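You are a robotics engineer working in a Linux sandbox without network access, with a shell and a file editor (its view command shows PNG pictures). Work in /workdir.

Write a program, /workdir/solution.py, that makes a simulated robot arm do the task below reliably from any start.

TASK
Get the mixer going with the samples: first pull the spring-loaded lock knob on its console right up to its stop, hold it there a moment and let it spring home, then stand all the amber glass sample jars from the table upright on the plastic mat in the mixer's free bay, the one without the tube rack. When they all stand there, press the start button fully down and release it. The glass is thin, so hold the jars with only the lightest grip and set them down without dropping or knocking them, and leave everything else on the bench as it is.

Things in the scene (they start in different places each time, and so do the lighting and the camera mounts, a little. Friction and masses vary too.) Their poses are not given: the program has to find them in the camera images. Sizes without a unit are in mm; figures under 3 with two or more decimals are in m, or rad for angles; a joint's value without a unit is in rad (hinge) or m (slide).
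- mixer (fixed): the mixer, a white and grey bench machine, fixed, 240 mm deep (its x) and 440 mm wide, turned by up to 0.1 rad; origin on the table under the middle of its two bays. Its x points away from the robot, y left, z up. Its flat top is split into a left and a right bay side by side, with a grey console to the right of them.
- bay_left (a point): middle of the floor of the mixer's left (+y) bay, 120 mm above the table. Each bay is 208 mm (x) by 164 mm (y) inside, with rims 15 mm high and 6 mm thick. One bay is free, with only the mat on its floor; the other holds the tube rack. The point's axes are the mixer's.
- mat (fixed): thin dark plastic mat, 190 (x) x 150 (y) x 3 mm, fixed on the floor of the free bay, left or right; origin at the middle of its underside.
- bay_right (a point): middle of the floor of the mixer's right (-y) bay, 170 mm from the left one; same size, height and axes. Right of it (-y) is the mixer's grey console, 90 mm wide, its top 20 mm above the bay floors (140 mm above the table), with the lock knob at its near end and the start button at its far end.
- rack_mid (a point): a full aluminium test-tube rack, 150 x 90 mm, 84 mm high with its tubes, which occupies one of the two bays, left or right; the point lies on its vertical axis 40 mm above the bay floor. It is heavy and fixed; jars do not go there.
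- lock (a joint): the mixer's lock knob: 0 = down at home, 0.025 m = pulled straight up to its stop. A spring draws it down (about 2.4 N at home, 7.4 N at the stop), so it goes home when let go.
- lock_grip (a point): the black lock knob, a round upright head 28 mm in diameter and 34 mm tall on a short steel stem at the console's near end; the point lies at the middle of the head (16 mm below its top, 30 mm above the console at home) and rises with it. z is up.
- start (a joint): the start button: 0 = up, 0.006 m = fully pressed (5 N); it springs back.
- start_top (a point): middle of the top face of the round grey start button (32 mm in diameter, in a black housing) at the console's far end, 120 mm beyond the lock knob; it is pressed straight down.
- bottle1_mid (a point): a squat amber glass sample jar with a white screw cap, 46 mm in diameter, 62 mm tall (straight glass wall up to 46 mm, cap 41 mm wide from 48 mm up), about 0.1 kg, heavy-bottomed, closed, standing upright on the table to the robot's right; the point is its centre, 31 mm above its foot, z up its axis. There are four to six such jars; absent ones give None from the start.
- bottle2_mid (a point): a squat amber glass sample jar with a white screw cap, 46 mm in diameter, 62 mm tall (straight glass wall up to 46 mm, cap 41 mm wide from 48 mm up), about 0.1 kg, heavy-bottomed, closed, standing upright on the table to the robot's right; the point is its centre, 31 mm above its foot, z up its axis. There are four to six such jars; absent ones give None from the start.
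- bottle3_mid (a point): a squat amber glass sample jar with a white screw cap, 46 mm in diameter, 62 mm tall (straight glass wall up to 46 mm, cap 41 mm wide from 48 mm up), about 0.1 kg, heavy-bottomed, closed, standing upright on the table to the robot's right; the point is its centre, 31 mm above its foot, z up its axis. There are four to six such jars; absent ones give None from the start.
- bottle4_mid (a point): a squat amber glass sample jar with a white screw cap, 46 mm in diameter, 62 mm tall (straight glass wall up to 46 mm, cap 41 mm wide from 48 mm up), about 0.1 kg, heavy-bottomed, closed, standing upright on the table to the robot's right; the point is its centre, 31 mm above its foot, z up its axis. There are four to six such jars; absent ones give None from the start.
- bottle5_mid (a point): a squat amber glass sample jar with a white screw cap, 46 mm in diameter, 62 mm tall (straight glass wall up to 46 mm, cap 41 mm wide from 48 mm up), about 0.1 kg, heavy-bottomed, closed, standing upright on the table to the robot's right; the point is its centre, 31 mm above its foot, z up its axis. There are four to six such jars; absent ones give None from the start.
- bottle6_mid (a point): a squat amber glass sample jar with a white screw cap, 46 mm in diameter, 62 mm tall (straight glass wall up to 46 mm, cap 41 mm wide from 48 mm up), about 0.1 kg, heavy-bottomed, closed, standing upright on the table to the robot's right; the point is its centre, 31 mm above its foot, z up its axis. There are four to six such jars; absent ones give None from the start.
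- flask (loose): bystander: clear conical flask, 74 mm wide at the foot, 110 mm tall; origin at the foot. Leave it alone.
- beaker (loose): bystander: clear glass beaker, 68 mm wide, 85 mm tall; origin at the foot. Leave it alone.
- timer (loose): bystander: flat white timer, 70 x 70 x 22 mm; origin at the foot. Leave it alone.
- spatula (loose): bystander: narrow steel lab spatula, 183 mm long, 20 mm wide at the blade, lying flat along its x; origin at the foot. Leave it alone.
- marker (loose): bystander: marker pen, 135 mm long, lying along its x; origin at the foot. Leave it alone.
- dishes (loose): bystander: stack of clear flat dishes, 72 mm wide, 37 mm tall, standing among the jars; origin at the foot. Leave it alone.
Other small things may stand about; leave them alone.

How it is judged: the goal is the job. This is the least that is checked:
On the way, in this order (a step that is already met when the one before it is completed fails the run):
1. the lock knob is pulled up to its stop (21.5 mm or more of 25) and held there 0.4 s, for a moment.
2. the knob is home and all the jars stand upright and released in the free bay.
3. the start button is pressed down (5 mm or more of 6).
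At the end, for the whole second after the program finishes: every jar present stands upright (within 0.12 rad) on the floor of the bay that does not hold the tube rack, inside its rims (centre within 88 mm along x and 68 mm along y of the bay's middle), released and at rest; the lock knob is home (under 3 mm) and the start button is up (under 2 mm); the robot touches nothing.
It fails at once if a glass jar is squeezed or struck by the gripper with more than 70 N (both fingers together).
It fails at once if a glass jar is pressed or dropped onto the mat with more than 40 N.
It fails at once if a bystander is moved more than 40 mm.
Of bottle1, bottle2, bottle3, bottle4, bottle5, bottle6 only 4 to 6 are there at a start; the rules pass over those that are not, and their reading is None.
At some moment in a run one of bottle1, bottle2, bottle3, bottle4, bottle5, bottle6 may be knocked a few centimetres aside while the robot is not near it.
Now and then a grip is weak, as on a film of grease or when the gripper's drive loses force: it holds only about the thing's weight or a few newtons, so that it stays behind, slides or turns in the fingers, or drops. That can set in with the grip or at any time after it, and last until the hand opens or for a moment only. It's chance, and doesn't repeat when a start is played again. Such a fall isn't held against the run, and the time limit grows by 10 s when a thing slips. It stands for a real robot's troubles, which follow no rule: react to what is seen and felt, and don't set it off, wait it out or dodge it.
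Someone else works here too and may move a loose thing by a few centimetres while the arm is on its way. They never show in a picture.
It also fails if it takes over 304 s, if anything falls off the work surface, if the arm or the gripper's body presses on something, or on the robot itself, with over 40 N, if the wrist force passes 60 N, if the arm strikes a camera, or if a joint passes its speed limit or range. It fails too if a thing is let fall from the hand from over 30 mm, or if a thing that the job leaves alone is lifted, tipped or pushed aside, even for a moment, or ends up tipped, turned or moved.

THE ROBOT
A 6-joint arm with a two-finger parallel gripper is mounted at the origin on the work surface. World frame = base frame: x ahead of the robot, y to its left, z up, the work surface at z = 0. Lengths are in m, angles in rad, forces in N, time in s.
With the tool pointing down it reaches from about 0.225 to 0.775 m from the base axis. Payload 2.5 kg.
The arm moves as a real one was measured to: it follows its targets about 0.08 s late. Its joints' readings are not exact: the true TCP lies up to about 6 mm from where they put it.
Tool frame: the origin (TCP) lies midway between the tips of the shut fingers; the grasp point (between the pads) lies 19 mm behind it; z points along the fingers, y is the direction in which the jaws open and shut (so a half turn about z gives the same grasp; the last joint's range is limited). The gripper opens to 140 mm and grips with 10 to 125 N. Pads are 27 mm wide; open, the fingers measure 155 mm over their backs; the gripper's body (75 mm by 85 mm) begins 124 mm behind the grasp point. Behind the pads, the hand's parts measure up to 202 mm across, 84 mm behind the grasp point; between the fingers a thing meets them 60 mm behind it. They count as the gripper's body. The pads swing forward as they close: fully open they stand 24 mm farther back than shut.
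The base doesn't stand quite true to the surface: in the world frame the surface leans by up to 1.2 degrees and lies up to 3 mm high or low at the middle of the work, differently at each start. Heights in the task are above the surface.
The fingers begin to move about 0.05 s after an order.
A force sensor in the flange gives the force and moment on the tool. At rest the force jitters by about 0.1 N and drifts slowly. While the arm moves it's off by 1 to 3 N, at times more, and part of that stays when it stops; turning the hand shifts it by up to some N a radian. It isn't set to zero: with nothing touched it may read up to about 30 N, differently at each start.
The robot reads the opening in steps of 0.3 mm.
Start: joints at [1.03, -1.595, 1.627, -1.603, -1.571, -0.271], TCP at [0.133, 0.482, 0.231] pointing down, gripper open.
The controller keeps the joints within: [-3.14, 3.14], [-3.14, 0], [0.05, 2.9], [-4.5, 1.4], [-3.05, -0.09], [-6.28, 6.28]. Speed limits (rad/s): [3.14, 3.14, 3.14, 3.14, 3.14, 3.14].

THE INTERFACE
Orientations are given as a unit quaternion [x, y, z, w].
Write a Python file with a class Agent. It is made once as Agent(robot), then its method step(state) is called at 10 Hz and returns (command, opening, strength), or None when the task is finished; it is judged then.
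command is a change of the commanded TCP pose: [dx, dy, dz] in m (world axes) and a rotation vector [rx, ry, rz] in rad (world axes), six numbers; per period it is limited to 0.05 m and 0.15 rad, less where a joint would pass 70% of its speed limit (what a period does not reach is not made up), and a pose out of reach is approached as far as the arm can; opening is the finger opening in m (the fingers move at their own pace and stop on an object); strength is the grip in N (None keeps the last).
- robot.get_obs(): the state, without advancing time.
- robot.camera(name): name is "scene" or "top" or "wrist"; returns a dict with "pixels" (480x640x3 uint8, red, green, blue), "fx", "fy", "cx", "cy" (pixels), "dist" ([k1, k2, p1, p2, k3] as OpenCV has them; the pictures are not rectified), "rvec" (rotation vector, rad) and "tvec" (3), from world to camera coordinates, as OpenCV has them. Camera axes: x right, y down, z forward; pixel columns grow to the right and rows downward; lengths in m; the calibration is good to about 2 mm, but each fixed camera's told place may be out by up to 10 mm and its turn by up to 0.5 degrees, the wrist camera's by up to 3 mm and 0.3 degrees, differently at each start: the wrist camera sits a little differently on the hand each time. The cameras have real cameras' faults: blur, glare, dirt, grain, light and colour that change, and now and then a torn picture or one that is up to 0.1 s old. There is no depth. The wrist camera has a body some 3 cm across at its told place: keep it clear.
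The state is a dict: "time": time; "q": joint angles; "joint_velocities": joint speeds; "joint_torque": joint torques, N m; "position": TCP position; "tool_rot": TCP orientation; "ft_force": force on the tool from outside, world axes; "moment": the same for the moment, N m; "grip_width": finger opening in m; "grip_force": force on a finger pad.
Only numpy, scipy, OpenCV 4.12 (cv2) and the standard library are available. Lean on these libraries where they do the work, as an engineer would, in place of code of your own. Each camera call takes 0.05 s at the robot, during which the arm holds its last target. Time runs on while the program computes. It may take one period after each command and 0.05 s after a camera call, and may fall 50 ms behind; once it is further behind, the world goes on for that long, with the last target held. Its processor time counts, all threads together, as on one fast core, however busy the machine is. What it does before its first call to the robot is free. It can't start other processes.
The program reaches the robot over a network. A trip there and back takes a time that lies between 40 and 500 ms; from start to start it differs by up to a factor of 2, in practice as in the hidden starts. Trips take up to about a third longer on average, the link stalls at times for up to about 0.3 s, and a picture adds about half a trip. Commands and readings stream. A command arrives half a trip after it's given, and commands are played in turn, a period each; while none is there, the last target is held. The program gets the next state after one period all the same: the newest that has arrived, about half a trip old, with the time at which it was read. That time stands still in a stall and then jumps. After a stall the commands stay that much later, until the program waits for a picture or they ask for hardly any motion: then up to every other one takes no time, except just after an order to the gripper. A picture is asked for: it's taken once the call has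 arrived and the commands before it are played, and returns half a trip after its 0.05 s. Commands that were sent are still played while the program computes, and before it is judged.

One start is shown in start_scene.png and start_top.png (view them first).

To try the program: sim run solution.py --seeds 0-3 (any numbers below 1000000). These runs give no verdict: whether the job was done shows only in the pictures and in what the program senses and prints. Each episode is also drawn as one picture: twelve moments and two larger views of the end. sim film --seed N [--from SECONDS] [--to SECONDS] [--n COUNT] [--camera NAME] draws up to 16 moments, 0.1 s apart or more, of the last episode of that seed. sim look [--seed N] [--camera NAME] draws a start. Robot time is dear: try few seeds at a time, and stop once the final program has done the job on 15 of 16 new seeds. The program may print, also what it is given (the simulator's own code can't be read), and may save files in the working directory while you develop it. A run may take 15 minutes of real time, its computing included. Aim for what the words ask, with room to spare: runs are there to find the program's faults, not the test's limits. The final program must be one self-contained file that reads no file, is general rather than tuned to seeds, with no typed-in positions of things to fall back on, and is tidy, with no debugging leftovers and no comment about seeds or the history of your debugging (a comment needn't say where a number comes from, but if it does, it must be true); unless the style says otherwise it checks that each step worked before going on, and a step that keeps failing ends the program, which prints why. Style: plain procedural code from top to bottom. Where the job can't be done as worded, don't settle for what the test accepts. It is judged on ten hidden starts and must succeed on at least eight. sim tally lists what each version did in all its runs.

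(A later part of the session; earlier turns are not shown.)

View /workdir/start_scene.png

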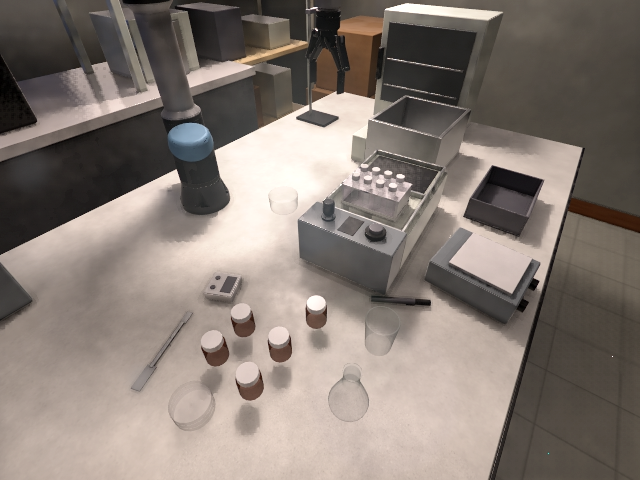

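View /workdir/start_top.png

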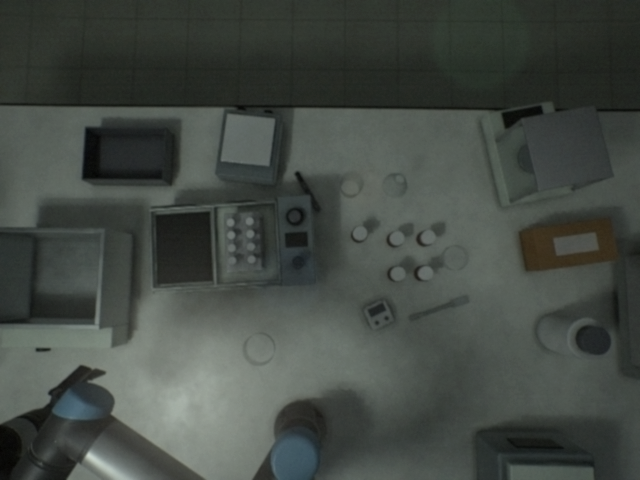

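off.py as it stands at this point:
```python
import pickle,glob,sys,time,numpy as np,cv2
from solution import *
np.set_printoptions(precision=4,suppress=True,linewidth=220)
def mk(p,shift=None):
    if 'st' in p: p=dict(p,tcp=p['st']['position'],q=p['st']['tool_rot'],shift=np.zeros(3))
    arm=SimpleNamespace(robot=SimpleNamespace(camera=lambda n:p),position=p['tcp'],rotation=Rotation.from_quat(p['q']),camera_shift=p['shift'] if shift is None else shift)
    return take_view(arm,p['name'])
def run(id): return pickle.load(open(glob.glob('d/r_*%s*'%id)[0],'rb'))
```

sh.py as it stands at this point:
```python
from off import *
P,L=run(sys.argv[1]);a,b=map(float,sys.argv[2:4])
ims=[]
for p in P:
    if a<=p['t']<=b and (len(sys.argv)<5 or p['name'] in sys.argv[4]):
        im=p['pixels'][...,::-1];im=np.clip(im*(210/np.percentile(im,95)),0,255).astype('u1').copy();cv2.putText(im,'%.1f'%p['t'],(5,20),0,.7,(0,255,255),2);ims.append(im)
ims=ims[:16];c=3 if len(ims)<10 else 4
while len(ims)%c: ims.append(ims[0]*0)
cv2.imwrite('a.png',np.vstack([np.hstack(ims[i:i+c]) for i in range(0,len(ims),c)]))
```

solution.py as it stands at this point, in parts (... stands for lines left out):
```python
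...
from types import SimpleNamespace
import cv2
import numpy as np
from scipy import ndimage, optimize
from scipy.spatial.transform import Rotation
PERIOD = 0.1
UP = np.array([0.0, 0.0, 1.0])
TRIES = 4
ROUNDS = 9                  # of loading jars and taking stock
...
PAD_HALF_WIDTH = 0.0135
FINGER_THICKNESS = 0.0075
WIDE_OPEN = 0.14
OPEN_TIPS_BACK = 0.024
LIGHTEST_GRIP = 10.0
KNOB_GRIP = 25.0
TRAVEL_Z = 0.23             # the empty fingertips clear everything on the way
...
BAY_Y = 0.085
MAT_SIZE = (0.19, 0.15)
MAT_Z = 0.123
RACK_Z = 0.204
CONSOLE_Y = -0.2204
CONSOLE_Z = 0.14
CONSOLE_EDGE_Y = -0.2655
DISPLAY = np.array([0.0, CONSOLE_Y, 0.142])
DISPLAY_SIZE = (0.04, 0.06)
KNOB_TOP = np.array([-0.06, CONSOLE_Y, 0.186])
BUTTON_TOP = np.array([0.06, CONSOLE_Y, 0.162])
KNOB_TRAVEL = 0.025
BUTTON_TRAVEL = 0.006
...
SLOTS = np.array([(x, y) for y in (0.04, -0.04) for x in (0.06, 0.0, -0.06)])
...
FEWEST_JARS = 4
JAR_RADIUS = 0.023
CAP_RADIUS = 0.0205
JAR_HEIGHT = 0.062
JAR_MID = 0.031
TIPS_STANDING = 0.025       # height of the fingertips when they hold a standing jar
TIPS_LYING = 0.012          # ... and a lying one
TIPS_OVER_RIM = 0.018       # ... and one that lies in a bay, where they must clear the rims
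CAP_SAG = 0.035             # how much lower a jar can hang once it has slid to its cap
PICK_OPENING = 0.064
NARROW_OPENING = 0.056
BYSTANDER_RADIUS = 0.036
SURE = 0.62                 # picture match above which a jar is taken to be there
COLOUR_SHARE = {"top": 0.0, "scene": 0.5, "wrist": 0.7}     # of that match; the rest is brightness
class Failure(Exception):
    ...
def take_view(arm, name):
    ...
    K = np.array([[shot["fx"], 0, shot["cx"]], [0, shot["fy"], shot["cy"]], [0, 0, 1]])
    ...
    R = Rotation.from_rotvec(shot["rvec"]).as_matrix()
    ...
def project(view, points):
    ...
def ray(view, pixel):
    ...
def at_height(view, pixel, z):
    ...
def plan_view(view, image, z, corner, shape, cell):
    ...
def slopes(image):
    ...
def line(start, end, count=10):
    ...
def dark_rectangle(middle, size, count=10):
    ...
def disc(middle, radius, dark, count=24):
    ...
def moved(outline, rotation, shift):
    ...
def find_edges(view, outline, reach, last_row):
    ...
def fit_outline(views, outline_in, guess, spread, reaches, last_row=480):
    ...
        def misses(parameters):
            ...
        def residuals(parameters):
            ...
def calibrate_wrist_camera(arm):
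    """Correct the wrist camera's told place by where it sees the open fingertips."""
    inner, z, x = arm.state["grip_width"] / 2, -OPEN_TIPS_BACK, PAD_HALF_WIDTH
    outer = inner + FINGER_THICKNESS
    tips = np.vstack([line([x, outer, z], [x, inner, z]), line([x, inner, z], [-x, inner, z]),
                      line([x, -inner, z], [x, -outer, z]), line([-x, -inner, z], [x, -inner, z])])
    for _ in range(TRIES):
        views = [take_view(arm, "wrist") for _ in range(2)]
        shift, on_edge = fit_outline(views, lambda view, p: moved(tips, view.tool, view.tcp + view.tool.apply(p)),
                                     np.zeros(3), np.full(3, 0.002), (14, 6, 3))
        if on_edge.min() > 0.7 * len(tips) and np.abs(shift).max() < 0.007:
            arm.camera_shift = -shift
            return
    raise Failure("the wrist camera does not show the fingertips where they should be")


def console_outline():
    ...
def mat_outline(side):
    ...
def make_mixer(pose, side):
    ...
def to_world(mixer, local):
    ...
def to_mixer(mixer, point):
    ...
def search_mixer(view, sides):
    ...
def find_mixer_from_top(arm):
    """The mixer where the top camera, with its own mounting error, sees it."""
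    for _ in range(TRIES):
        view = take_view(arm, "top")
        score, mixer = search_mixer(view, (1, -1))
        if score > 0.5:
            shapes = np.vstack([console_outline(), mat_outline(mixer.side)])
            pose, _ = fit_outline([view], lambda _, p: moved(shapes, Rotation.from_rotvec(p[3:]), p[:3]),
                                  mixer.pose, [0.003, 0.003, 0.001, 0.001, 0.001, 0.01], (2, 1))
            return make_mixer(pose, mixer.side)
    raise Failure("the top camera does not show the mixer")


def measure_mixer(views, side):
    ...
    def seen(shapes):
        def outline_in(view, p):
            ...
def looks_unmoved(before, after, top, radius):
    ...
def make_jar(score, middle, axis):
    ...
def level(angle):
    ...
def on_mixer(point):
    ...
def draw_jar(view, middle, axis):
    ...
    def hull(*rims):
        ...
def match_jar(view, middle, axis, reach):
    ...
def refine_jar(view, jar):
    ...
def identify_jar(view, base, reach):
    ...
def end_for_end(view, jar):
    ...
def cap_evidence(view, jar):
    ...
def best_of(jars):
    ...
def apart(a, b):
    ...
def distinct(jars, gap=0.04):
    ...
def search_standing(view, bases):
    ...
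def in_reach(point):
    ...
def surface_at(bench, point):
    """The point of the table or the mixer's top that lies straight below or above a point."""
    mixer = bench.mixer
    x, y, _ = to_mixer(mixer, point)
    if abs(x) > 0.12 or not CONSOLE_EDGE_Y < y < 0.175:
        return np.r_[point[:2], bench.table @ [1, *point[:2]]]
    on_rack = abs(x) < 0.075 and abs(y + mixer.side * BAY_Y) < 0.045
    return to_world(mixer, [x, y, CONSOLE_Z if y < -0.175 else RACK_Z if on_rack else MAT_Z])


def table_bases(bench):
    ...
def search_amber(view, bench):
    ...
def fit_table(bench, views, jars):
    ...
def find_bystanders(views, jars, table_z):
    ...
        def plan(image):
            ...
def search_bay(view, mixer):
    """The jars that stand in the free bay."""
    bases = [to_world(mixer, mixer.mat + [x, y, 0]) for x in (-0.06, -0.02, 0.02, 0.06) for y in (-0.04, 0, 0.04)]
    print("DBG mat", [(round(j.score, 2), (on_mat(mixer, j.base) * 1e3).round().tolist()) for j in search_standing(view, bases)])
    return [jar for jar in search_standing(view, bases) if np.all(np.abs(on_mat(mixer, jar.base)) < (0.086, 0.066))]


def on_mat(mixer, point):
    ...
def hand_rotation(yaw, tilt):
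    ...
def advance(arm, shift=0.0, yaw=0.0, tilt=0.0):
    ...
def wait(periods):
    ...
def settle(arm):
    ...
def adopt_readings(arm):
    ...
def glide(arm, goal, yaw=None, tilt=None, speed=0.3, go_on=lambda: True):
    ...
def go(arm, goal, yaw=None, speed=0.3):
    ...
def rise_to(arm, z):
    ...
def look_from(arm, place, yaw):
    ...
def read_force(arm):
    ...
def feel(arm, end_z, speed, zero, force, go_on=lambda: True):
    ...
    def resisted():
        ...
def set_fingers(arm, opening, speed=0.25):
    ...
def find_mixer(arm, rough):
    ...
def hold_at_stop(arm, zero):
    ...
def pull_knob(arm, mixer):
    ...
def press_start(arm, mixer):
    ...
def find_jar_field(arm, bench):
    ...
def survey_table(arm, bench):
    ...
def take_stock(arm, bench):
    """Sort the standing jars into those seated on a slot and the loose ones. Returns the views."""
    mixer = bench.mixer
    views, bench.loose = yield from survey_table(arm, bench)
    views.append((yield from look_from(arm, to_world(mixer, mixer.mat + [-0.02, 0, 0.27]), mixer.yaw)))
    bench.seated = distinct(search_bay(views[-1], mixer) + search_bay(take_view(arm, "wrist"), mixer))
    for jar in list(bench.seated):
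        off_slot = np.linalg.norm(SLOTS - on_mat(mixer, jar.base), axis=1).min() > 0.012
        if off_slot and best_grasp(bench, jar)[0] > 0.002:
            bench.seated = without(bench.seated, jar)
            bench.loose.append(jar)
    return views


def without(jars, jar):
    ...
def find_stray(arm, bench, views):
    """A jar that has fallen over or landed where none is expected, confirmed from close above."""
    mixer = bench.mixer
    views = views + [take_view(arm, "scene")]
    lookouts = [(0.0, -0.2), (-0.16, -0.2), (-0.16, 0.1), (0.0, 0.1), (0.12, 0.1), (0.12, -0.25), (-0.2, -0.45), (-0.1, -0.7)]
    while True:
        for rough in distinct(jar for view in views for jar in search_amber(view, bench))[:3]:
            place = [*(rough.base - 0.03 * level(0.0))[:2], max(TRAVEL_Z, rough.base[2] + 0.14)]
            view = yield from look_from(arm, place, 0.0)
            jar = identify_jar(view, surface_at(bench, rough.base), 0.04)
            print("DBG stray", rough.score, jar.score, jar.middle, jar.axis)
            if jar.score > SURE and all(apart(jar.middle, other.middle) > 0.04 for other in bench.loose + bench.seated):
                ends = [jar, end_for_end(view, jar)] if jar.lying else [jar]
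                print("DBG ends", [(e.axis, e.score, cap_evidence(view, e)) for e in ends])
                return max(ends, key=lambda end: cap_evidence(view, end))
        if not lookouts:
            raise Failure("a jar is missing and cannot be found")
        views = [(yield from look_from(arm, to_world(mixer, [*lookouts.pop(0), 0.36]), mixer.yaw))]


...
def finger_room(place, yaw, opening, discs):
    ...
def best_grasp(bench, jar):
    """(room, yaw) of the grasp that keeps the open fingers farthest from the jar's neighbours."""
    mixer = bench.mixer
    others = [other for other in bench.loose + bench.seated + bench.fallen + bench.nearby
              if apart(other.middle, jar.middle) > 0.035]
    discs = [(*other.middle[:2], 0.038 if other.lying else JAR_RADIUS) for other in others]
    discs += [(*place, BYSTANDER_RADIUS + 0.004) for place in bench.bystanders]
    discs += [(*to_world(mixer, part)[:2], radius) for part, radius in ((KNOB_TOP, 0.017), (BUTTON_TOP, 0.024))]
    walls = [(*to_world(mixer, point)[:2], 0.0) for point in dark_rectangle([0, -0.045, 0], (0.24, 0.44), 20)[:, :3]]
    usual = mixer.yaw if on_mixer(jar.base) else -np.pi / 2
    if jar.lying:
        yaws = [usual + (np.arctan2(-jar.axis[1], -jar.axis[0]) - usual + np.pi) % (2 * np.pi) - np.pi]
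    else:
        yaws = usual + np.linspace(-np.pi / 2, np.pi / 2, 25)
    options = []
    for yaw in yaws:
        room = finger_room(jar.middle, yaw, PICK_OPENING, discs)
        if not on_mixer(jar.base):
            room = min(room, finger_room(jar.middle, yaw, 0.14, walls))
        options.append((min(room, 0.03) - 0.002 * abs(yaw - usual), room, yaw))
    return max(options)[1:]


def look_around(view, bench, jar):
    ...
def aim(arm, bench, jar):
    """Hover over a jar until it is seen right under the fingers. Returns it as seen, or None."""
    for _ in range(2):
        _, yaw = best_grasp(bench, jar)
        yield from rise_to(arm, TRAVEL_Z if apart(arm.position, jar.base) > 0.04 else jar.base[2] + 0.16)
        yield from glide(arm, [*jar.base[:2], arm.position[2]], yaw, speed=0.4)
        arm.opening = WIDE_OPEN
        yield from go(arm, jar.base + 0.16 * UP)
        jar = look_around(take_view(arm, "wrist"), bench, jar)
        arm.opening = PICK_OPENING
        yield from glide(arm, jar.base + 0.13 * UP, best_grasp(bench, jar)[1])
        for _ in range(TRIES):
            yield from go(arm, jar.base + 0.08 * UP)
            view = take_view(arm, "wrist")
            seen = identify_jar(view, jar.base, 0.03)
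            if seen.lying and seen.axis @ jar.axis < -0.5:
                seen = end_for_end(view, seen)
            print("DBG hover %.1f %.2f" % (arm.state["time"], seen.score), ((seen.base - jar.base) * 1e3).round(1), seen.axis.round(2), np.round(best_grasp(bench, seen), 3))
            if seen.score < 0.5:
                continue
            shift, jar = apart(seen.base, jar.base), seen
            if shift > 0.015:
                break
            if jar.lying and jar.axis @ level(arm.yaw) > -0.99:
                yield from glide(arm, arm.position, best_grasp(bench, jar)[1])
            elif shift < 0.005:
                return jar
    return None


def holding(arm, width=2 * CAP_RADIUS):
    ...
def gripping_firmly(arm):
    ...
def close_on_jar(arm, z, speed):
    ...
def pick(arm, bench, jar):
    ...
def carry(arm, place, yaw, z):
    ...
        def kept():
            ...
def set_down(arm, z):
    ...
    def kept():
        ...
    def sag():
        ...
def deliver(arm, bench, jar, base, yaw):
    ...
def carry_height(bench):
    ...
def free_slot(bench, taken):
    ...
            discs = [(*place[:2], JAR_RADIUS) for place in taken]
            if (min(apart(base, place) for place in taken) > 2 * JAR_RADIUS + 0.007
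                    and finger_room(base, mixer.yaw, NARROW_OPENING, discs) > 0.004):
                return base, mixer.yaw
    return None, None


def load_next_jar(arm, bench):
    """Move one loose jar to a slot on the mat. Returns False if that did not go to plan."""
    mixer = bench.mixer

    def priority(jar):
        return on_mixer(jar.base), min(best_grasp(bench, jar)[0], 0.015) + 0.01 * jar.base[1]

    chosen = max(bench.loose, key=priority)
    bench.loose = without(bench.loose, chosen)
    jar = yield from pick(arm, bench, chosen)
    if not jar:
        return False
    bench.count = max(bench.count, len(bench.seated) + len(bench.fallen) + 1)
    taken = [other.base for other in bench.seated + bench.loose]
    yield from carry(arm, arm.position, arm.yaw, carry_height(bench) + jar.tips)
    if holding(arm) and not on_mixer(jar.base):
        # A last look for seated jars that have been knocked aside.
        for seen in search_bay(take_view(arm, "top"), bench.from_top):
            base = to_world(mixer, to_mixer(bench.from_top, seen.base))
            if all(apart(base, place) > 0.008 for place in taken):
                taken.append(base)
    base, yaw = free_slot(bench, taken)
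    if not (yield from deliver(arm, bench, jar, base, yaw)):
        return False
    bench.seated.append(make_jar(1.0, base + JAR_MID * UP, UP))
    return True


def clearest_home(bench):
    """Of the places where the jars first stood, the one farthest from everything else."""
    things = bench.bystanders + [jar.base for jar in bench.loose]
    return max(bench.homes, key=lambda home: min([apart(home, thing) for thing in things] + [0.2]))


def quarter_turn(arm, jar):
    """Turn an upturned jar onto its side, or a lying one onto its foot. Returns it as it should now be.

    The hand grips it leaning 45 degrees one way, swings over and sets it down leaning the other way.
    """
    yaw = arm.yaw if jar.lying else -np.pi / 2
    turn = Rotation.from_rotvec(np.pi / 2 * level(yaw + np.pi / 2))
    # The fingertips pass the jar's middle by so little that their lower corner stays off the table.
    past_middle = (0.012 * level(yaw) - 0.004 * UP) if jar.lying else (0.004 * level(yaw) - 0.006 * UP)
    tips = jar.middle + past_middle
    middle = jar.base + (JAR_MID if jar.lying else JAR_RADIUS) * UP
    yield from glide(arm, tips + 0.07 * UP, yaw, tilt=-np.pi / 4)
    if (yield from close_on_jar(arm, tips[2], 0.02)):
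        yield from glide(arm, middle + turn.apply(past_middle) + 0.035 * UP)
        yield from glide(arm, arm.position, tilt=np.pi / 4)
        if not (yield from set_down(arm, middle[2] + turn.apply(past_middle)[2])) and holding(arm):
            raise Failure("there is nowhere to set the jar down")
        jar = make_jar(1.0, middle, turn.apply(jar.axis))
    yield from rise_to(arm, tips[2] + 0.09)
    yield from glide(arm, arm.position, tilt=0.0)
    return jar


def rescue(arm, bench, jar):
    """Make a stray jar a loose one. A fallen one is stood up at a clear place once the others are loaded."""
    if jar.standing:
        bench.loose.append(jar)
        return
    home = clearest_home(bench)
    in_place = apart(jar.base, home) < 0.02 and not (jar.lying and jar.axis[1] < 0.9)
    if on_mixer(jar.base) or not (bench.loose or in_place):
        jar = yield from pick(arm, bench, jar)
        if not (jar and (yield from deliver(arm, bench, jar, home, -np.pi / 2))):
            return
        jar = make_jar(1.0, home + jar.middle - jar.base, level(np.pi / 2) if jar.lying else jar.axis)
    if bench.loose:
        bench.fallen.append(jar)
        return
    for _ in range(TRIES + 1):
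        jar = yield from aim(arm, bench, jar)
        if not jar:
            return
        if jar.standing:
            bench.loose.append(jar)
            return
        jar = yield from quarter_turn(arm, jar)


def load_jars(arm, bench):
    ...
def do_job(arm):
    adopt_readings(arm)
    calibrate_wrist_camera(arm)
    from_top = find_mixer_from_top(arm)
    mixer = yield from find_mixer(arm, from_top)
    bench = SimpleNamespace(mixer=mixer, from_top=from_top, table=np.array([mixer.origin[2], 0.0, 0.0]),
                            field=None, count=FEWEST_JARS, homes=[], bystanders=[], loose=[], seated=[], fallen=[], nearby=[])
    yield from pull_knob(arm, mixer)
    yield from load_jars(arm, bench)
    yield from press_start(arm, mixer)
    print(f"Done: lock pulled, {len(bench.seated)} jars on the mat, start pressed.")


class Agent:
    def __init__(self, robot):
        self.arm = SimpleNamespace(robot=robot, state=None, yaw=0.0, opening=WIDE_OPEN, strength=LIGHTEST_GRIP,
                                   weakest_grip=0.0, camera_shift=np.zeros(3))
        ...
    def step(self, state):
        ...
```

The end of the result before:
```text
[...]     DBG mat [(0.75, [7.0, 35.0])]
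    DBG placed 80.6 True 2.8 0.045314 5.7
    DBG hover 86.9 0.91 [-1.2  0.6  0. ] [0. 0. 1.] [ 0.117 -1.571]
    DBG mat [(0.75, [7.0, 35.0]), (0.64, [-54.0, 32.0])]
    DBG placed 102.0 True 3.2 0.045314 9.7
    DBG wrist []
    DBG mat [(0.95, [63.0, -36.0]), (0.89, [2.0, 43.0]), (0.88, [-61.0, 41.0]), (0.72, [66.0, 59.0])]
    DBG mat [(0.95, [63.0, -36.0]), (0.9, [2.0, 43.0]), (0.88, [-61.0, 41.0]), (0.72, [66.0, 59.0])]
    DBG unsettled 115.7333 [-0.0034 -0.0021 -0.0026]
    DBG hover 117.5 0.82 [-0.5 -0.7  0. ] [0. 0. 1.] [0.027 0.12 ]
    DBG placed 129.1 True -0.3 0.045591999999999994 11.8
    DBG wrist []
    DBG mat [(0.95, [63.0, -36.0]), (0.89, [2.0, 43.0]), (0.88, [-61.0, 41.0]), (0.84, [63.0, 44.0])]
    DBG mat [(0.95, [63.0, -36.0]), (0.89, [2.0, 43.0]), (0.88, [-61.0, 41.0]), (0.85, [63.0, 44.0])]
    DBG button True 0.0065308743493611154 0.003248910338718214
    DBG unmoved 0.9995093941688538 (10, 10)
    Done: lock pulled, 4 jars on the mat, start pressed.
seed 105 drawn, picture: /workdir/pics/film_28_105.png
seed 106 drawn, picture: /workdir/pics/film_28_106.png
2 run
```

```bash
cd /workdir; cat > an14.py <<'E'
from off import *
import solution;solution.print=lambda *a:None;solution.SURE=.5
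rows=[]
for id in('204099','818532','051195','713687'):
    P,L=run(id);T=[p for p in P if p['name']=='top']
    arm=SimpleNamespace(robot=SimpleNamespace(camera=lambda n:T[0]),position=None,rotation=None);m=find_mixer_from_top(arm);e=mk(T[0]);row=[];print(id)
    c=project(e,to_world(m,m.mat)).astype(int);w=np.s_[c[1]-50:c[1]+50,c[0]-45:c[0]+45]
    for p in T[1:5]:
        v=mk(p);f=lambda v:[(round(j.score,2),(on_mat(m,j.base)*1e3).round().tolist()) for j in search_bay(v,m)]
        a=f(v);g=v.grey;v.grey=g-e.grey;print('  ',a,'\n     D',f(v))
        row+=[g[w]*200,v.grey[w]*200+80]
    rows.append(np.hstack(row))
cv2.imwrite('a.png',cv2.resize(np.clip(np.vstack(rows),0,255).astype('u1'),None,fx=2.5,fy=2.5))
E
python3 an14.py
```

View /workdir/a.png

```text
204099
   [(0.66, [-47.0, 20.0])] 
     D []
   [(0.74, [-42.0, 20.0]), (0.54, [65.0, 40.0])] 
     D [(0.89, [68.0, 40.0])]
   [(0.73, [63.0, -40.0]), (0.57, [65.0, 40.0])] 
     D [(0.91, [65.0, -40.0]), (0.89, [68.0, 40.0])]
   [(0.72, [7.0, 41.0]), (0.68, [63.0, -40.0]), (0.56, [-60.0, 21.0]), (0.54, [65.0, 40.0])] 
     D [(0.92, [7.0, 41.0]), (0.89, [68.0, 40.0]), (0.89, [65.0, -40.0])]
818532
   [] 
     D []
   [(0.59, [71.0, 59.0])] 
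     D [(0.87, [70.0, 55.0])]
   [(0.75, [7.0, 35.0]), (0.59, [71.0, 59.0])] 
     D [(0.93, [7.0, 41.0]), (0.86, [69.0, 57.0])]
   [(0.75, [7.0, 35.0]), (0.64, [-54.0, 32.0]), (0.59, [71.0, 59.0])] 
     D [(0.93, [7.0, 41.0]), (0.89, [-55.0, 40.0]), (0.86, [69.0, 57.0]), (0.5, [52.0, -61.0])]
051195
   [] 
     D []
   [(0.62, [20.0, 61.0])] 
     D [(0.91, [20.0, 58.0])]
   [(0.88, [-60.0, 37.0]), (0.62, [20.0, 58.0])] 
     D [(0.97, [-60.0, 40.0]), (0.91, [20.0, 58.0])]
   [(0.94, [60.0, -40.0]), (0.88, [-60.0, 37.0]), (0.62, [20.0, 61.0])] 
     D [(0.97, [63.0, -40.0]), (0.97, [-60.0, 40.0]), (0.91, [20.0, 58.0])]
713687
   [] 
     D []
   [(0.8, [63.0, 37.0])] 
     D [(0.98, [63.0, 40.0])]
   [(0.95, [4.0, 37.0]), (0.8, [63.0, 37.0])] 
     D [(0.98, [63.0, 40.0]), (0.98, [4.0, 40.0])]
   [(0.96, [-57.0, 37.0]), (0.95, [1.0, 37.0]), (0.8, [63.0, 37.0])] 
     D [(0.98, [-57.0, 40.0]), (0.98, [63.0, 40.0]), (0.97, [4.0, 40.0])]
```

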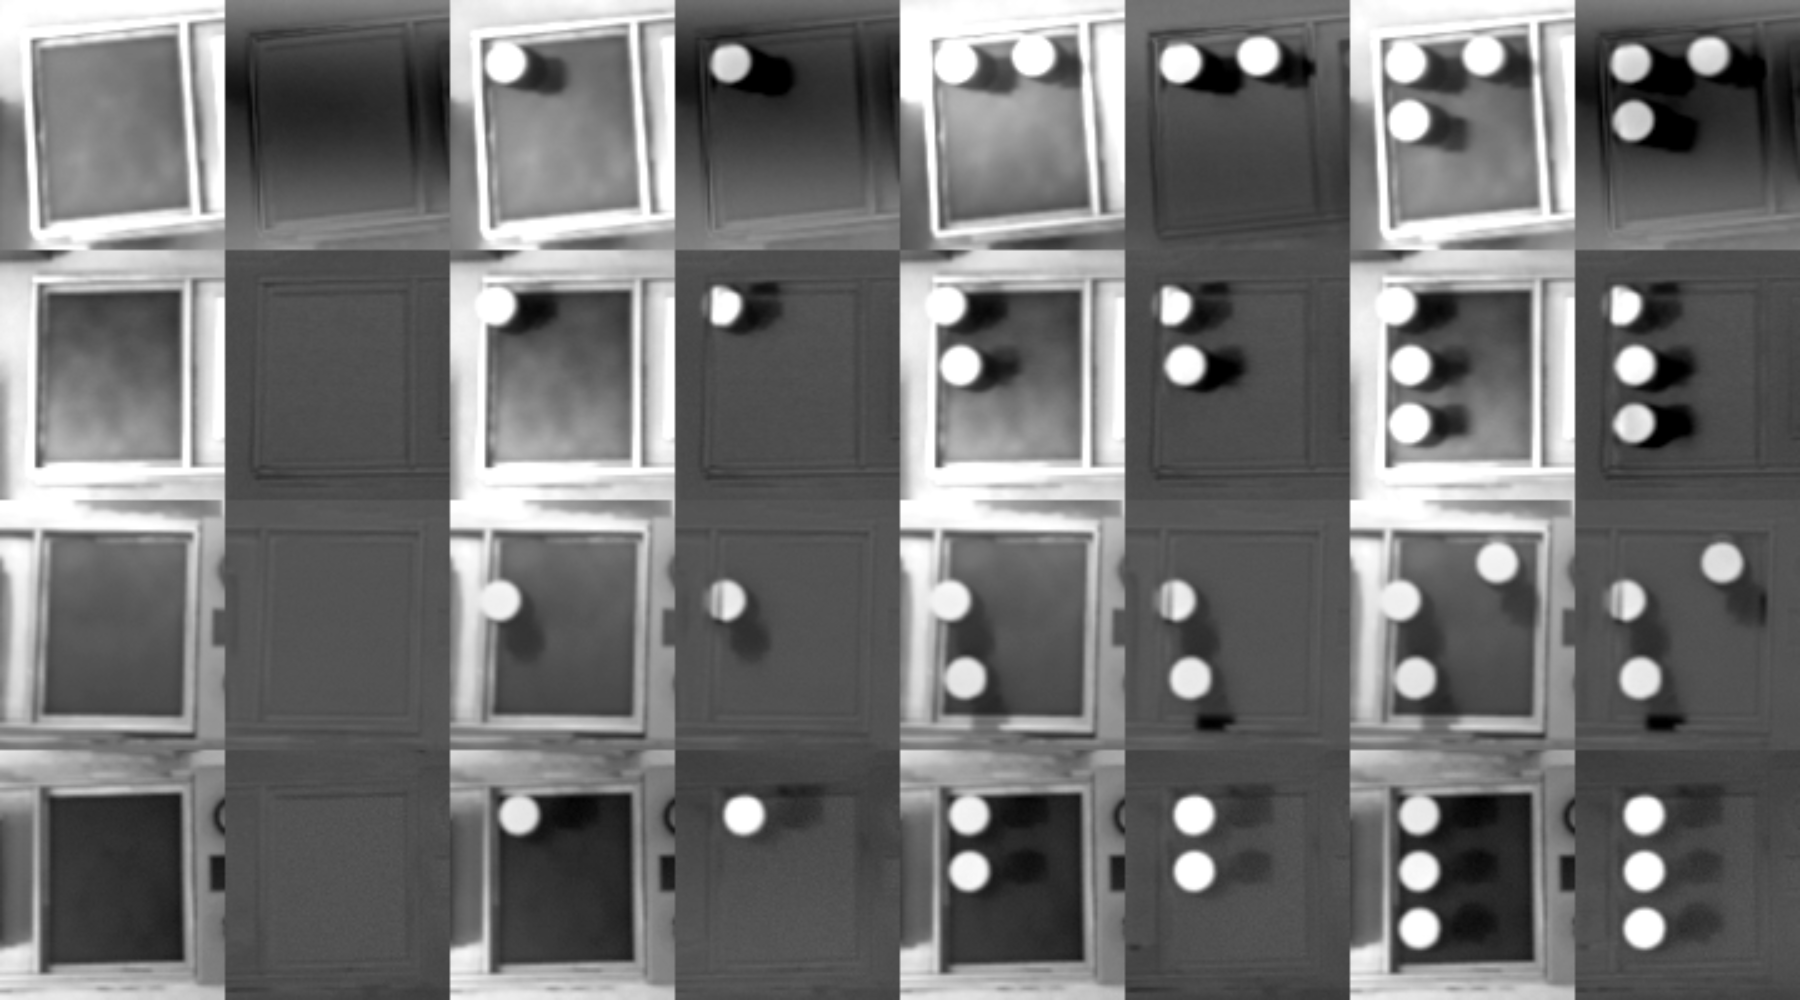

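```bash
cd /workdir; python3 - <<'E'
s=open('solution.py').read()
def rep(a,b):
    global s
    assert s.count(a)==1,(a,s.count(a))
    s=s.replace(a,b)
rep('''    """The mixer where the top camera, with its own mounting error, sees it."""''','''    """The mixer where the top camera, with its own mounting error, sees it, and that view."""''')
rep('''(2, 1))
            return make_mixer(pose, mixer.side)''','''(2, 1))
            return make_mixer(pose, mixer.side), view''')
rep("from_top = find_mixer_from_top(arm)","from_top, empty_top = find_mixer_from_top(arm)")
rep('''    bench = SimpleNamespace(mixer=mixer, from_top=from_top, table=np.array([mixer.origin[2], 0.0, 0.0]),
                            field=None, count=FEWEST_JARS, homes=[], bystanders=[], loose=[], seated=[], fallen=[], nearby=[])
''','''    bench = SimpleNamespace(
        mixer=mixer, from_top=from_top, empty_top=empty_top,
        table=np.array([mixer.origin[2], 0.0, 0.0]),    # its plane
        field=None,                                     # middle of the jars' part of the table
        homes=[],                                       # where the jars first stood
        bystanders=[],
        count=FEWEST_JARS,
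        loose=[],                                       # standing jars still to be loaded
        seated=[],                                      # jars on the mat
        fallen=[],                                      # jars still to be stood up
        nearby=[])                                      # jars seen around the one being picked
''')
a=s.index("    taken = [other.base for other in bench.seated + bench.loose]");b=s.index("    if not (yield from deliver(arm, bench, jar, base, yaw))")
s=s[:a]+'''    yield from carry(arm, arm.position, arm.yaw, carry_height(bench) + jar.tips)
    shifted = check_seated(arm, bench) if holding(arm) and not on_mixer(jar.base) else []
    base, yaw = free_slot(bench, [other.base for other in bench.seated + bench.loose + shifted])
'''+s[b:]
rep('''def load_next_jar''','''def check_seated(arm, bench):
    """See from the top whether seated jars were knocked aside. Returns jars seen at new places."""
    view = take_view(arm, "top")
    view.grey -= bench.empty_top.grey       # leaves the caps, without the rims and the mat's glare
    seen = [make_jar(jar.score, to_world(bench.mixer, to_mixer(bench.from_top, jar.middle)), UP)
            for jar in search_bay(view, bench.from_top) if jar.score > 0.72]
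    stayed = [jar for jar in bench.seated if any(apart(jar.base, other.base) < 0.009 for other in seen)]
    shifted = [jar for jar in seen if all(apart(jar.base, other.base) >= 0.009 for other in stayed)]
    if len(stayed) + len(shifted) == len(bench.seated):
        bench.seated = stayed + shifted
    return shifted


def load_next_jar''')
rep("< (0.086, 0.066))","< (0.088, 0.068))")
rep("for place in bench.bystanders]\n    discs","for place in bench.bystanders if apart(place, jar.base) > 0.045]\n    discs")
rep('''        yield from rise_to(arm, TRAVEL_Z if apart(arm.position, jar.base) > 0.04 else jar.base[2] + 0.16)
        yield from glide(arm, [*jar.base[:2], arm.position[2]], yaw, speed=0.4)
        arm.opening = WIDE_OPEN
        yield from go(arm, jar.base + 0.16 * UP)
''','''        lookout = jar.base + 0.16 * UP
        if apart(arm.position, jar.base) > 0.04:
            yield from rise_to(arm, TRAVEL_Z)
            yield from glide(arm, [*lookout[:2], max(lookout[2], TRAVEL_Z)], yaw, speed=0.4)
        yield from rise_to(arm, lookout[2] - 0.03)
        arm.opening = WIDE_OPEN
        yield from go(arm, lookout, yaw)
''')
rep("(0.12, 0.1), (0.12, -0.25)","(0.06, 0.06), (0.12, -0.25)")
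rep("[*lookouts.pop(0), 0.36]","[*lookouts.pop(0), 0.34]")
rep('''def clearest_home''','''def clear_way(arm, bench, jar):
    """Take seated jars back to the table until the fingers fit around a fallen one beside them."""
    while on_mixer(jar.base) and bench.seated and best_grasp(bench, jar)[0] < -0.002:
        blocker = min(bench.seated, key=lambda other: finger_room(jar.middle, best_grasp(bench, jar)[1], PICK_OPENING,
                                                                  [(*other.base[:2], JAR_RADIUS)]))
        bench.seated = without(bench.seated, blocker)
        home = clearest_home(bench)
        bench.fallen.append(jar)
        blocker = yield from pick(arm, bench, blocker)
        bench.fallen.pop()
        if not (blocker and (yield from deliver(arm, bench, blocker, home, -np.pi / 2))):
            return False
        bench.loose.append(make_jar(1.0, home + JAR_MID * UP, UP))
    return True


def clearest_home''')
a=s.index("def clear_way");b=s.index("def clearest_home");c=s.index("def quarter_turn")
s=s[:a]+s[b:c]+s[a:b]+s[c:]
rep('''    home = clearest_home(bench)
    in_place''','''    if not (yield from clear_way(arm, bench, jar)):
        return
    home = clearest_home(bench)
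    in_place''')
rep("things = bench.bystanders + [jar.base for jar in bench.loose]","things = bench.bystanders + [jar.base for jar in bench.loose + bench.fallen]")
rep("min([apart(home, thing) for thing in things] + [0.2])","min([apart(home, thing) for thing in things], default=0.0)")
open('solution.py','w').write(s)
E
(cat solution.py tail.py sab.py; echo "TRIG=lambda p:p[1]>0.0") > dev2.py
sim run dev2.py --seeds 101 > o2.txt; sim run dev2.py --seeds 104 >> o2.txt; cut -c1-200 o2.txt | grep -v  -e around -e heights -e "DBG wrist" -e scene -e unmoved
```

```text
seed 101: ran (279.18 s, 6.19 s of it while the program computed)
  peaks (forces smoothed over 0.04 s; joint_speed as a share of its limit): {'wrist_N': 23.57, 'joint_speed': 0.42}; upsets: ['bottle2 knocked at 30.4 s']
  printed:
    ID 220707
    DBG mixer 0.8528633117675781 [ 0.5213  0.2208 -0.0059 -0.0015 -0.0093 -0.0636  0.0091  0.0081 -0.0203] [148 120 113]
    DBG knob True 0.02574981671856072 -22.504443145002178
    DBG bystanders [(0.62, [0.712, -0.27]), (0.51, [0.342, -0.25]), (0.42, [0.44, -0.17]), (0.39, [0.698, -0.094]), (0.23, [0.779, -0.036]), (0.22, [0.32, -0.412]), (0.22, [0.31, -0.365])]
    DBG hover 25.8 0.85 [-1.2 -0.   0. ] [0. 0. 1.] [ 0.044 -1.571]
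    DBG mat []
    DBG placed 38.8 True 0.9 0.045314 7.1
    DBG hover 44.1 0.84 [-0.6 -0.   0. ] [0. 0. 1.] [ 0.042 -1.571]
    DBG mat [(0.98, [60.0, 37.0])]
    SABOTAGE 50.3833 [0.5319 0.0008 0.2301]
    A jar slipped out of the fingers.
    DBG mat [(0.81, [62.0, 43.0])]
    DBG mat [(0.8, [61.0, 43.0])]
    A jar is not where it should be; looking for it.
    DBG stray 0.92470294 0.94136274 [0.5284 0.169  0.1402] [-0.0998  0.995   0.    ]
    DBG ends [(array([-0.0998,  0.995 ,  0.    ]), np.float32(0.94136274), np.float32(0.07124654)), (array([ 0.05  , -0.9988,  0.    ]), np.float32(0.68550247), np.float32(0.004042308))]
    DBG hover 64.1 0.80 [-1.2 -0.1  0. ] [0. 0. 1.] [-0.003  0.067]
    DBG placed 80.2 True -0.0 0.045314 12.6
    DBG hover 85.1 0.93 [-0.5 -0.7  0. ] [-0.1  1.   0. ] [ 0.136 -1.471]
    DBG placed 101.8 True -0.5 0.045036 8.8
    DBG hover 106.6 0.85 [-0.6 -0.   0. ] [0. 0. 1.] [ 0.038 -1.571]
    DBG mat []
    DBG placed 119.6 True 1.0 0.045314 6.6
    DBG hover 125.1 0.84 [-0.7  0.5  0. ] [0. 0. 1.] [ 0.023 -1.44 ]
    DBG mat [(0.97, [60.0, 37.0])]
    DBG placed 138.2 True 2.8 0.045314 11.7
    DBG hover 143.7 0.84 [-1.2  0.6  0. ] [0. 0. 1.] [ 0.042 -1.571]
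    DBG mat [(0.98, [-1.0, 38.0]), (0.97, [63.0, 38.0])]
    DBG placed 157.7 True 0.5 0.045591999999999994 9.4
    DBG hover 163.3 0.84 [-0.6  0.6  0. ] [0. 0. 1.] [ 0.073 -1.571]
    DBG mat [(0.98, [-60.0, 37.0]), (0.98, [1.0, 37.0]), (0.97, [63.0, 38.0])]
    DBG placed 176.0 True 4.6 0.045036 8.6
    DBG hover 181.7 0.83 [-0.6  0.6  0. ] [0. 0. 1.] [ 0.175 -1.571]
    DBG mat [(0.98, [-60.0, 37.0]), (0.98, [1.0, 37.0]), (0.98, [60.0, -40.0]), (0.97, [63.0, 38.0])]
    DBG placed 194.9 True 4.1 0.045314 4.0
    DBG hover 200.7 0.92 [ 0.2 -0.5  0. ] [0. 1. 0.] [ 0.058 -1.571]
    DBG placed 217.9 True -1.8 0.045036 9.1
    DBG hover 222.0 0.91 [ 0.2 -0.5 -0. ] [0. 1. 0.] [ 0.189 -1.571]
    DBG placed 237.7 True -0.4 0.045036 7.2
    DBG hover 243.1 0.83 [-0.6 -0.   0. ] [0. 0. 1.] [ 0.192 -1.571]
    DBG hover 245.8 0.83 [-0.6 -0.   0. ] [0. 0. 1.] [ 0.192 -1.571]
    DBG mat [(0.99, [1.0, -41.0]), (0.98, [1.0, 37.0]), (0.98, [-60.0, 37.0]), (0.97, [63.0, 38.0]), (0.97, [60.0, -40.0])]
    DBG placed 259.6 True 1.6 0.045036 9.3
    DBG mat [(0.93, [-60.0, 40.0]), (0.92, [-59.0, -40.0]), (0.92, [2.0, -38.0]), (0.91, [1.0, 41.0]), (0.91, [63.0, -37.0]), (0.87, [61.0, 43.0])]
    DBG mat [(0.93, [-60.0, 40.0]), (0.92, [-59.0, -40.0]), (0.92, [2.0, -39.0]), (0.92, [1.0, 41.0]), (0.91, [63.0, -38.0]), (0.87, [61.0, 43.0])]
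    DBG button True 0.006197477778403182 0.006337039286131579
    Done: lock pulled, 6 jars on the mat, start pressed.
seed 101 drawn, picture: /workdir/pics/film_29_101.png
1 run
seed 104: ran (85.51 s, 4.53 s of it while the program computed)
  peaks (forces smoothed over 0.04 s; joint_speed as a share of its limit): {'wrist_N': 19.85, 'joint_speed': 0.48}; upsets: ['bottle1 knocked at 29.1 s']
  printed:
    ID 085930
    DBG mixer 0.8317744445800781 [ 0.5396  0.232   0.0004  0.0061  0.0063 -0.0758  0.0132  0.0045 -0.0184] [146 106  88]
    DBG knob True 0.025717053299868786 -17.424891133767765
    DBG bystanders [(0.54, [0.722, -0.283]), (0.45, [0.558, -0.349]), (0.45, [0.558, -0.35]), (0.4, [0.356, -0.23]), (0.33, [0.728, -0.097]), (0.28, [0.764, -0.533]), (0.26, [0.382, -0.646])]
    DBG hover 24.3 0.63 [-0.6 -0.   0. ] [0. 0. 1.] [ 0.069 -1.571]
    DBG mat []
    DBG placed 38.5 True 2.8 0.045036 8.0
    DBG hover 46.5 0.63 [-0.4  0.4  0. ] [0. 0. 1.] [ 0.03  -2.356]
    DBG mat [(0.98, [63.0, 35.0])]
    SABOTAGE 53.3333 [0.5112 0.0123 0.2543]
    A jar slipped out of the fingers.
    DBG mat [(0.94, [62.0, 42.0])]
    DBG mat [(0.95, [62.0, 42.0])]
    A jar is not where it should be; looking for it.
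    DBG stray 0.7115437388420105 0.24563200771808624 [0.4042 0.2569 0.0269] [0. 0. 1.]
    DBG stray 0.5972587466239929 0.513394296169281 [0.5177 0.0844 0.1538] [0. 0. 1.]
    DBG stray 0.6625674366950989 0.4066368043422699 [0.4721 0.1044 0.1536] [0. 0. 1.]
    DBG stray 0.7660631537437439 0.25185662508010864 [ 0.3606 -0.0036  0.0283] [0. 0. 1.]
    DBG stray 0.6539453268051147 0.4492749869823456 [0.4722 0.1044 0.1536] [0. 0. 1.]
    Stopped: a jar is missing and cannot be found.
seed 104 drawn, picture: /workdir/pics/film_30_104.png
1 run
```

```bash
cd /workdir; python3 sh.py 085930 59 68
```

View /workdir/a.png

View /workdir/pics/film_29_101.png

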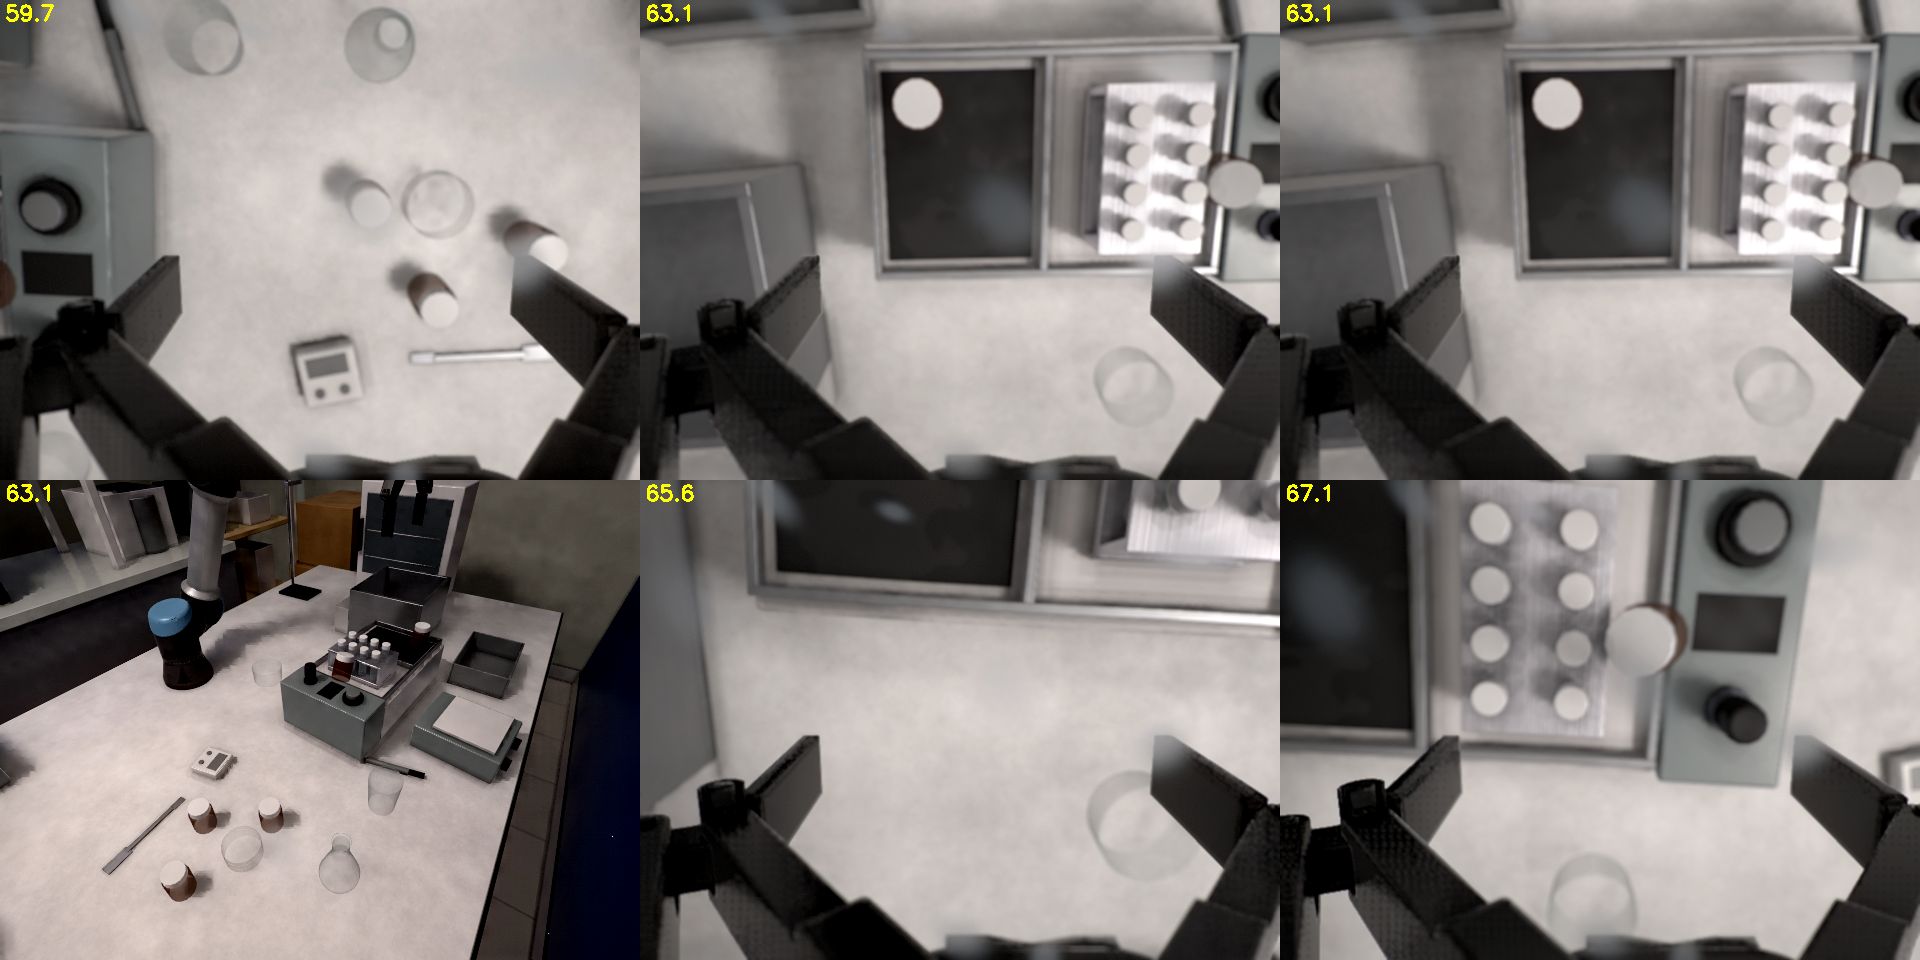

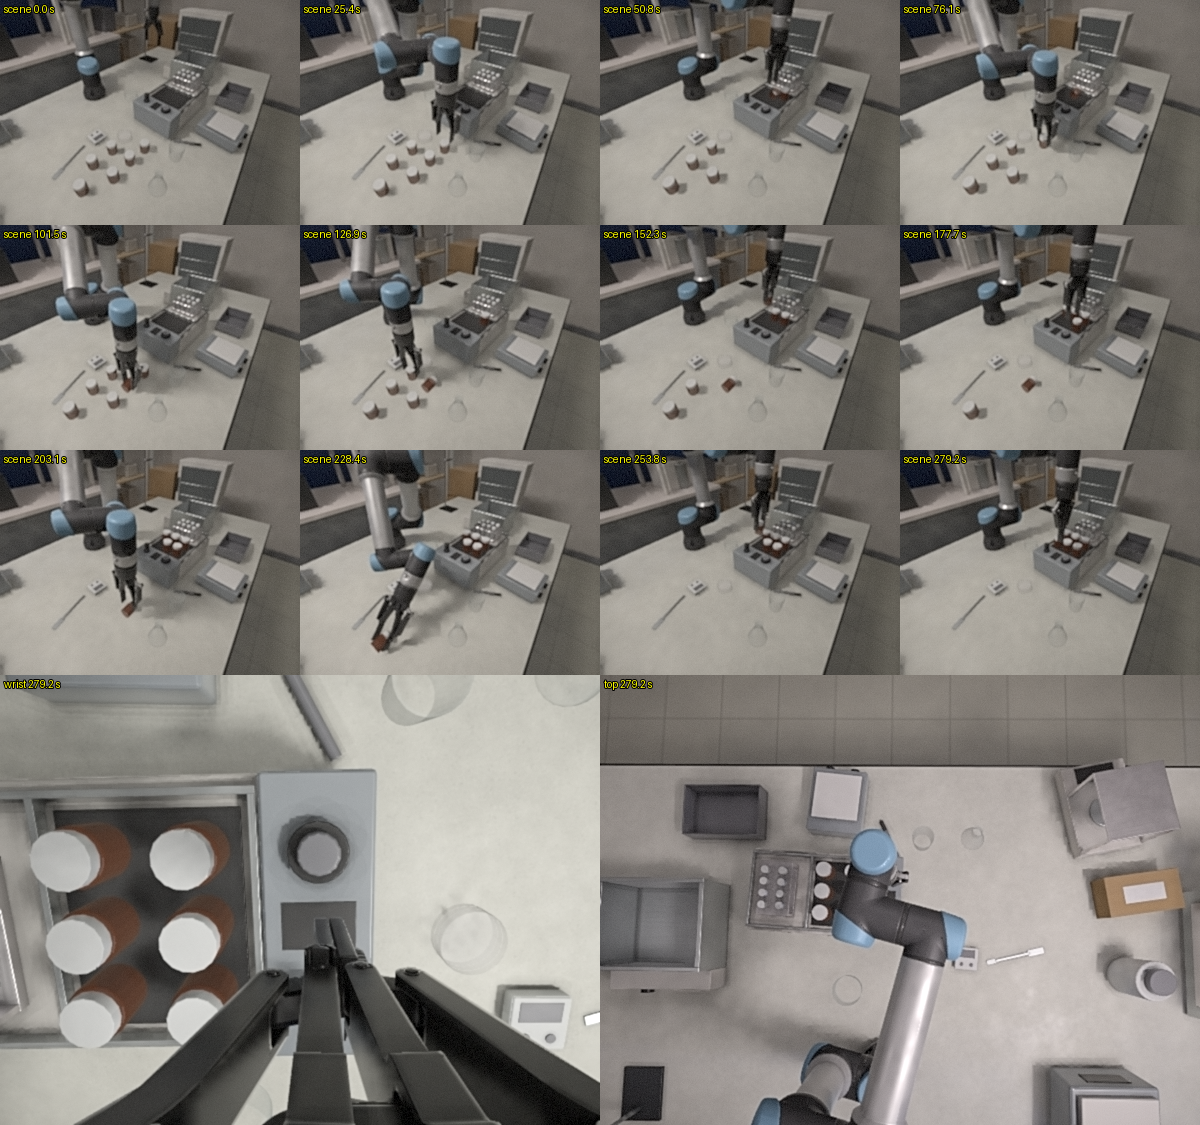

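```bash
cd /workdir; python3 - <<'E'
s=open('solution.py').read()
def rep(a,b):
    global s
    assert s.count(a)==1,(a,s.count(a))
    s=s.replace(a,b)
rep('''    on_rack = abs(x) < 0.075 and abs(y + mixer.side * BAY_Y) < 0.045
    return to_world(mixer, [x, y, CONSOLE_Z if y < -0.175 else RACK_Z if on_rack else MAT_Z])
''','''    if abs(y - mixer.side * BAY_Y) < BAY_Y:
        return to_world(mixer, [x, y, MAT_Z])
    # The gaps around the rack are narrower than a jar, which stays at about the console's height there.
    on_rack = abs(x) < 0.075 and abs(y + mixer.side * BAY_Y) < 0.045
    return to_world(mixer, [x, y, RACK_Z if on_rack else CONSOLE_Z])
''')
rep('''    walls = [''','''    if jar.base[2] < RACK_Z - 0.02:
        discs += [(*to_world(mixer, [x, -mixer.side * BAY_Y, 0])[:2], 0.05) for x in (-0.04, 0.0, 0.04)]
    walls = [''')
rep('''        for _ in range(TRIES):
            yield from go(arm, jar.base + 0.08 * UP)
''','''        # If dirt on the lens hides the jar, the next look is from a little aside.
        asides = [[0, 0, 0], [-0.025, 0, 0], [-0.015, 0.025, 0], [-0.015, -0.025, 0], [0, 0, 0]]
        for _ in range(TRIES):
            yield from go(arm, jar.base + 0.08 * UP + arm.rotation.apply(asides[0]))
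''')
rep('''            if seen.score < 0.5:
                continue
''','''            if seen.score < 0.52:
                asides.pop(0)
                continue
''')
rep("[-0.015, -0.025, 0], [0, 0, 0]]","[-0.015, -0.025, 0]]")
rep('''    views.append((yield from look_from(arm, to_world(mixer, mixer.mat + [-0.02, 0, 0.27]), mixer.yaw)))
    bench.seated = distinct(search_bay(views[-1], mixer) + search_bay(take_view(arm, "wrist"), mixer))
''','''    for offset in ([-0.03, -0.03, 0.27], [0.0, 0.02, 0.27]):
        views.append((yield from look_from(arm, to_world(mixer, mixer.mat + offset), mixer.yaw)))
    bench.seated = distinct(jar for view in views[-2:] for jar in search_bay(view, mixer))
''')
rep('''        if on_edge.min() > 0.7 * len(tips) and''','''        print("DBG tips", on_edge, shift)
        if on_edge.min() > 0.55 * len(tips) and''')
rep('''    raise Failure("the wrist camera does not show the fingertips where they should be")''','''    print("The fingertips do not show clearly; using the wrist camera's told place.")''')
open('solution.py','w').write(s)
E
cat > an15.py <<'E'
from off import *
for f in sorted(glob.glob('d/r_*')):
    P,L=pickle.load(open(f,'rb'));p=P[0]
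    arm=SimpleNamespace(robot=SimpleNamespace(camera=lambda n:p),position=p['tcp'],rotation=Rotation.from_quat(p['q']),camera_shift=np.zeros(3),state=L[0][0]);calibrate_wrist_camera(arm)
P,L=run('085930')
bench=SimpleNamespace(mixer=make_mixer([0.5396,0.232,0.0004,0.0061,0.0063,-0.0758],1),table=np.zeros(3),loose=[],seated=[])
for p in P:
    if p['t']>63: print(round(p['t'],1),p['name'],[(round(float(j.score),2),j.middle.round(3),j.axis[2]) for j in distinct(search_amber(mk(p),bench)) if j.middle[2]>.1], identify_jar(mk(p),np.array([.52,.075,.139]),.04).score)
E
python3 an15.py
```

```text
DBG tips [30 30] [ 0.001   0.0027 -0.0021]
DBG tips [40 40] [-0.0008 -0.0004 -0.0021]
DBG tips [40 40] [ 0.0007  0.0011 -0.0023]
DBG tips [30 30] [-0.0011  0.0004 -0.0025]
DBG tips [40 40] [ 0.002 -0.     0.001]
DBG tips [40 40] [ 0.0027  0.0001 -0.0024]
DBG tips [40 40] [ 0.0009  0.0003 -0.0023]
63.1 wrist [] 0.2551661729812622
63.1 wrist [] 0.2595657706260681
63.1 scene [(0.83, array([0.61 , 0.348, 0.155]), np.float64(1.0)), (0.57, array([0.52 , 0.079, 0.17 ]), np.float64(1.0))] 0.5636849403381348
65.6 wrist [] 0.0
67.1 wrist [] 0.4870707094669342
68.3 wrist [(0.66, array([0.517, 0.083, 0.17 ]), np.float64(1.0))] 0.6588308215141296
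69.6 wrist [] 0.38264375925064087
70.8 wrist [] 0.23911039531230927
72.6 wrist [] 0.0
74.0 wrist [(0.93, array([0.612, 0.353, 0.155]), np.float64(1.0))] 0.0
75.1 wrist [(0.97, array([0.61 , 0.352, 0.155]), np.float64(1.0))] 0.31492188572883606
77.2 wrist [(0.65, array([0.512, 0.08 , 0.17 ]), np.float64(1.0))] 0.6525933742523193
79.2 wrist [] 0.0
80.6 wrist [] 0.41736146807670593
82.4 wrist [] 0.0
84.0 wrist [] 0.0
```

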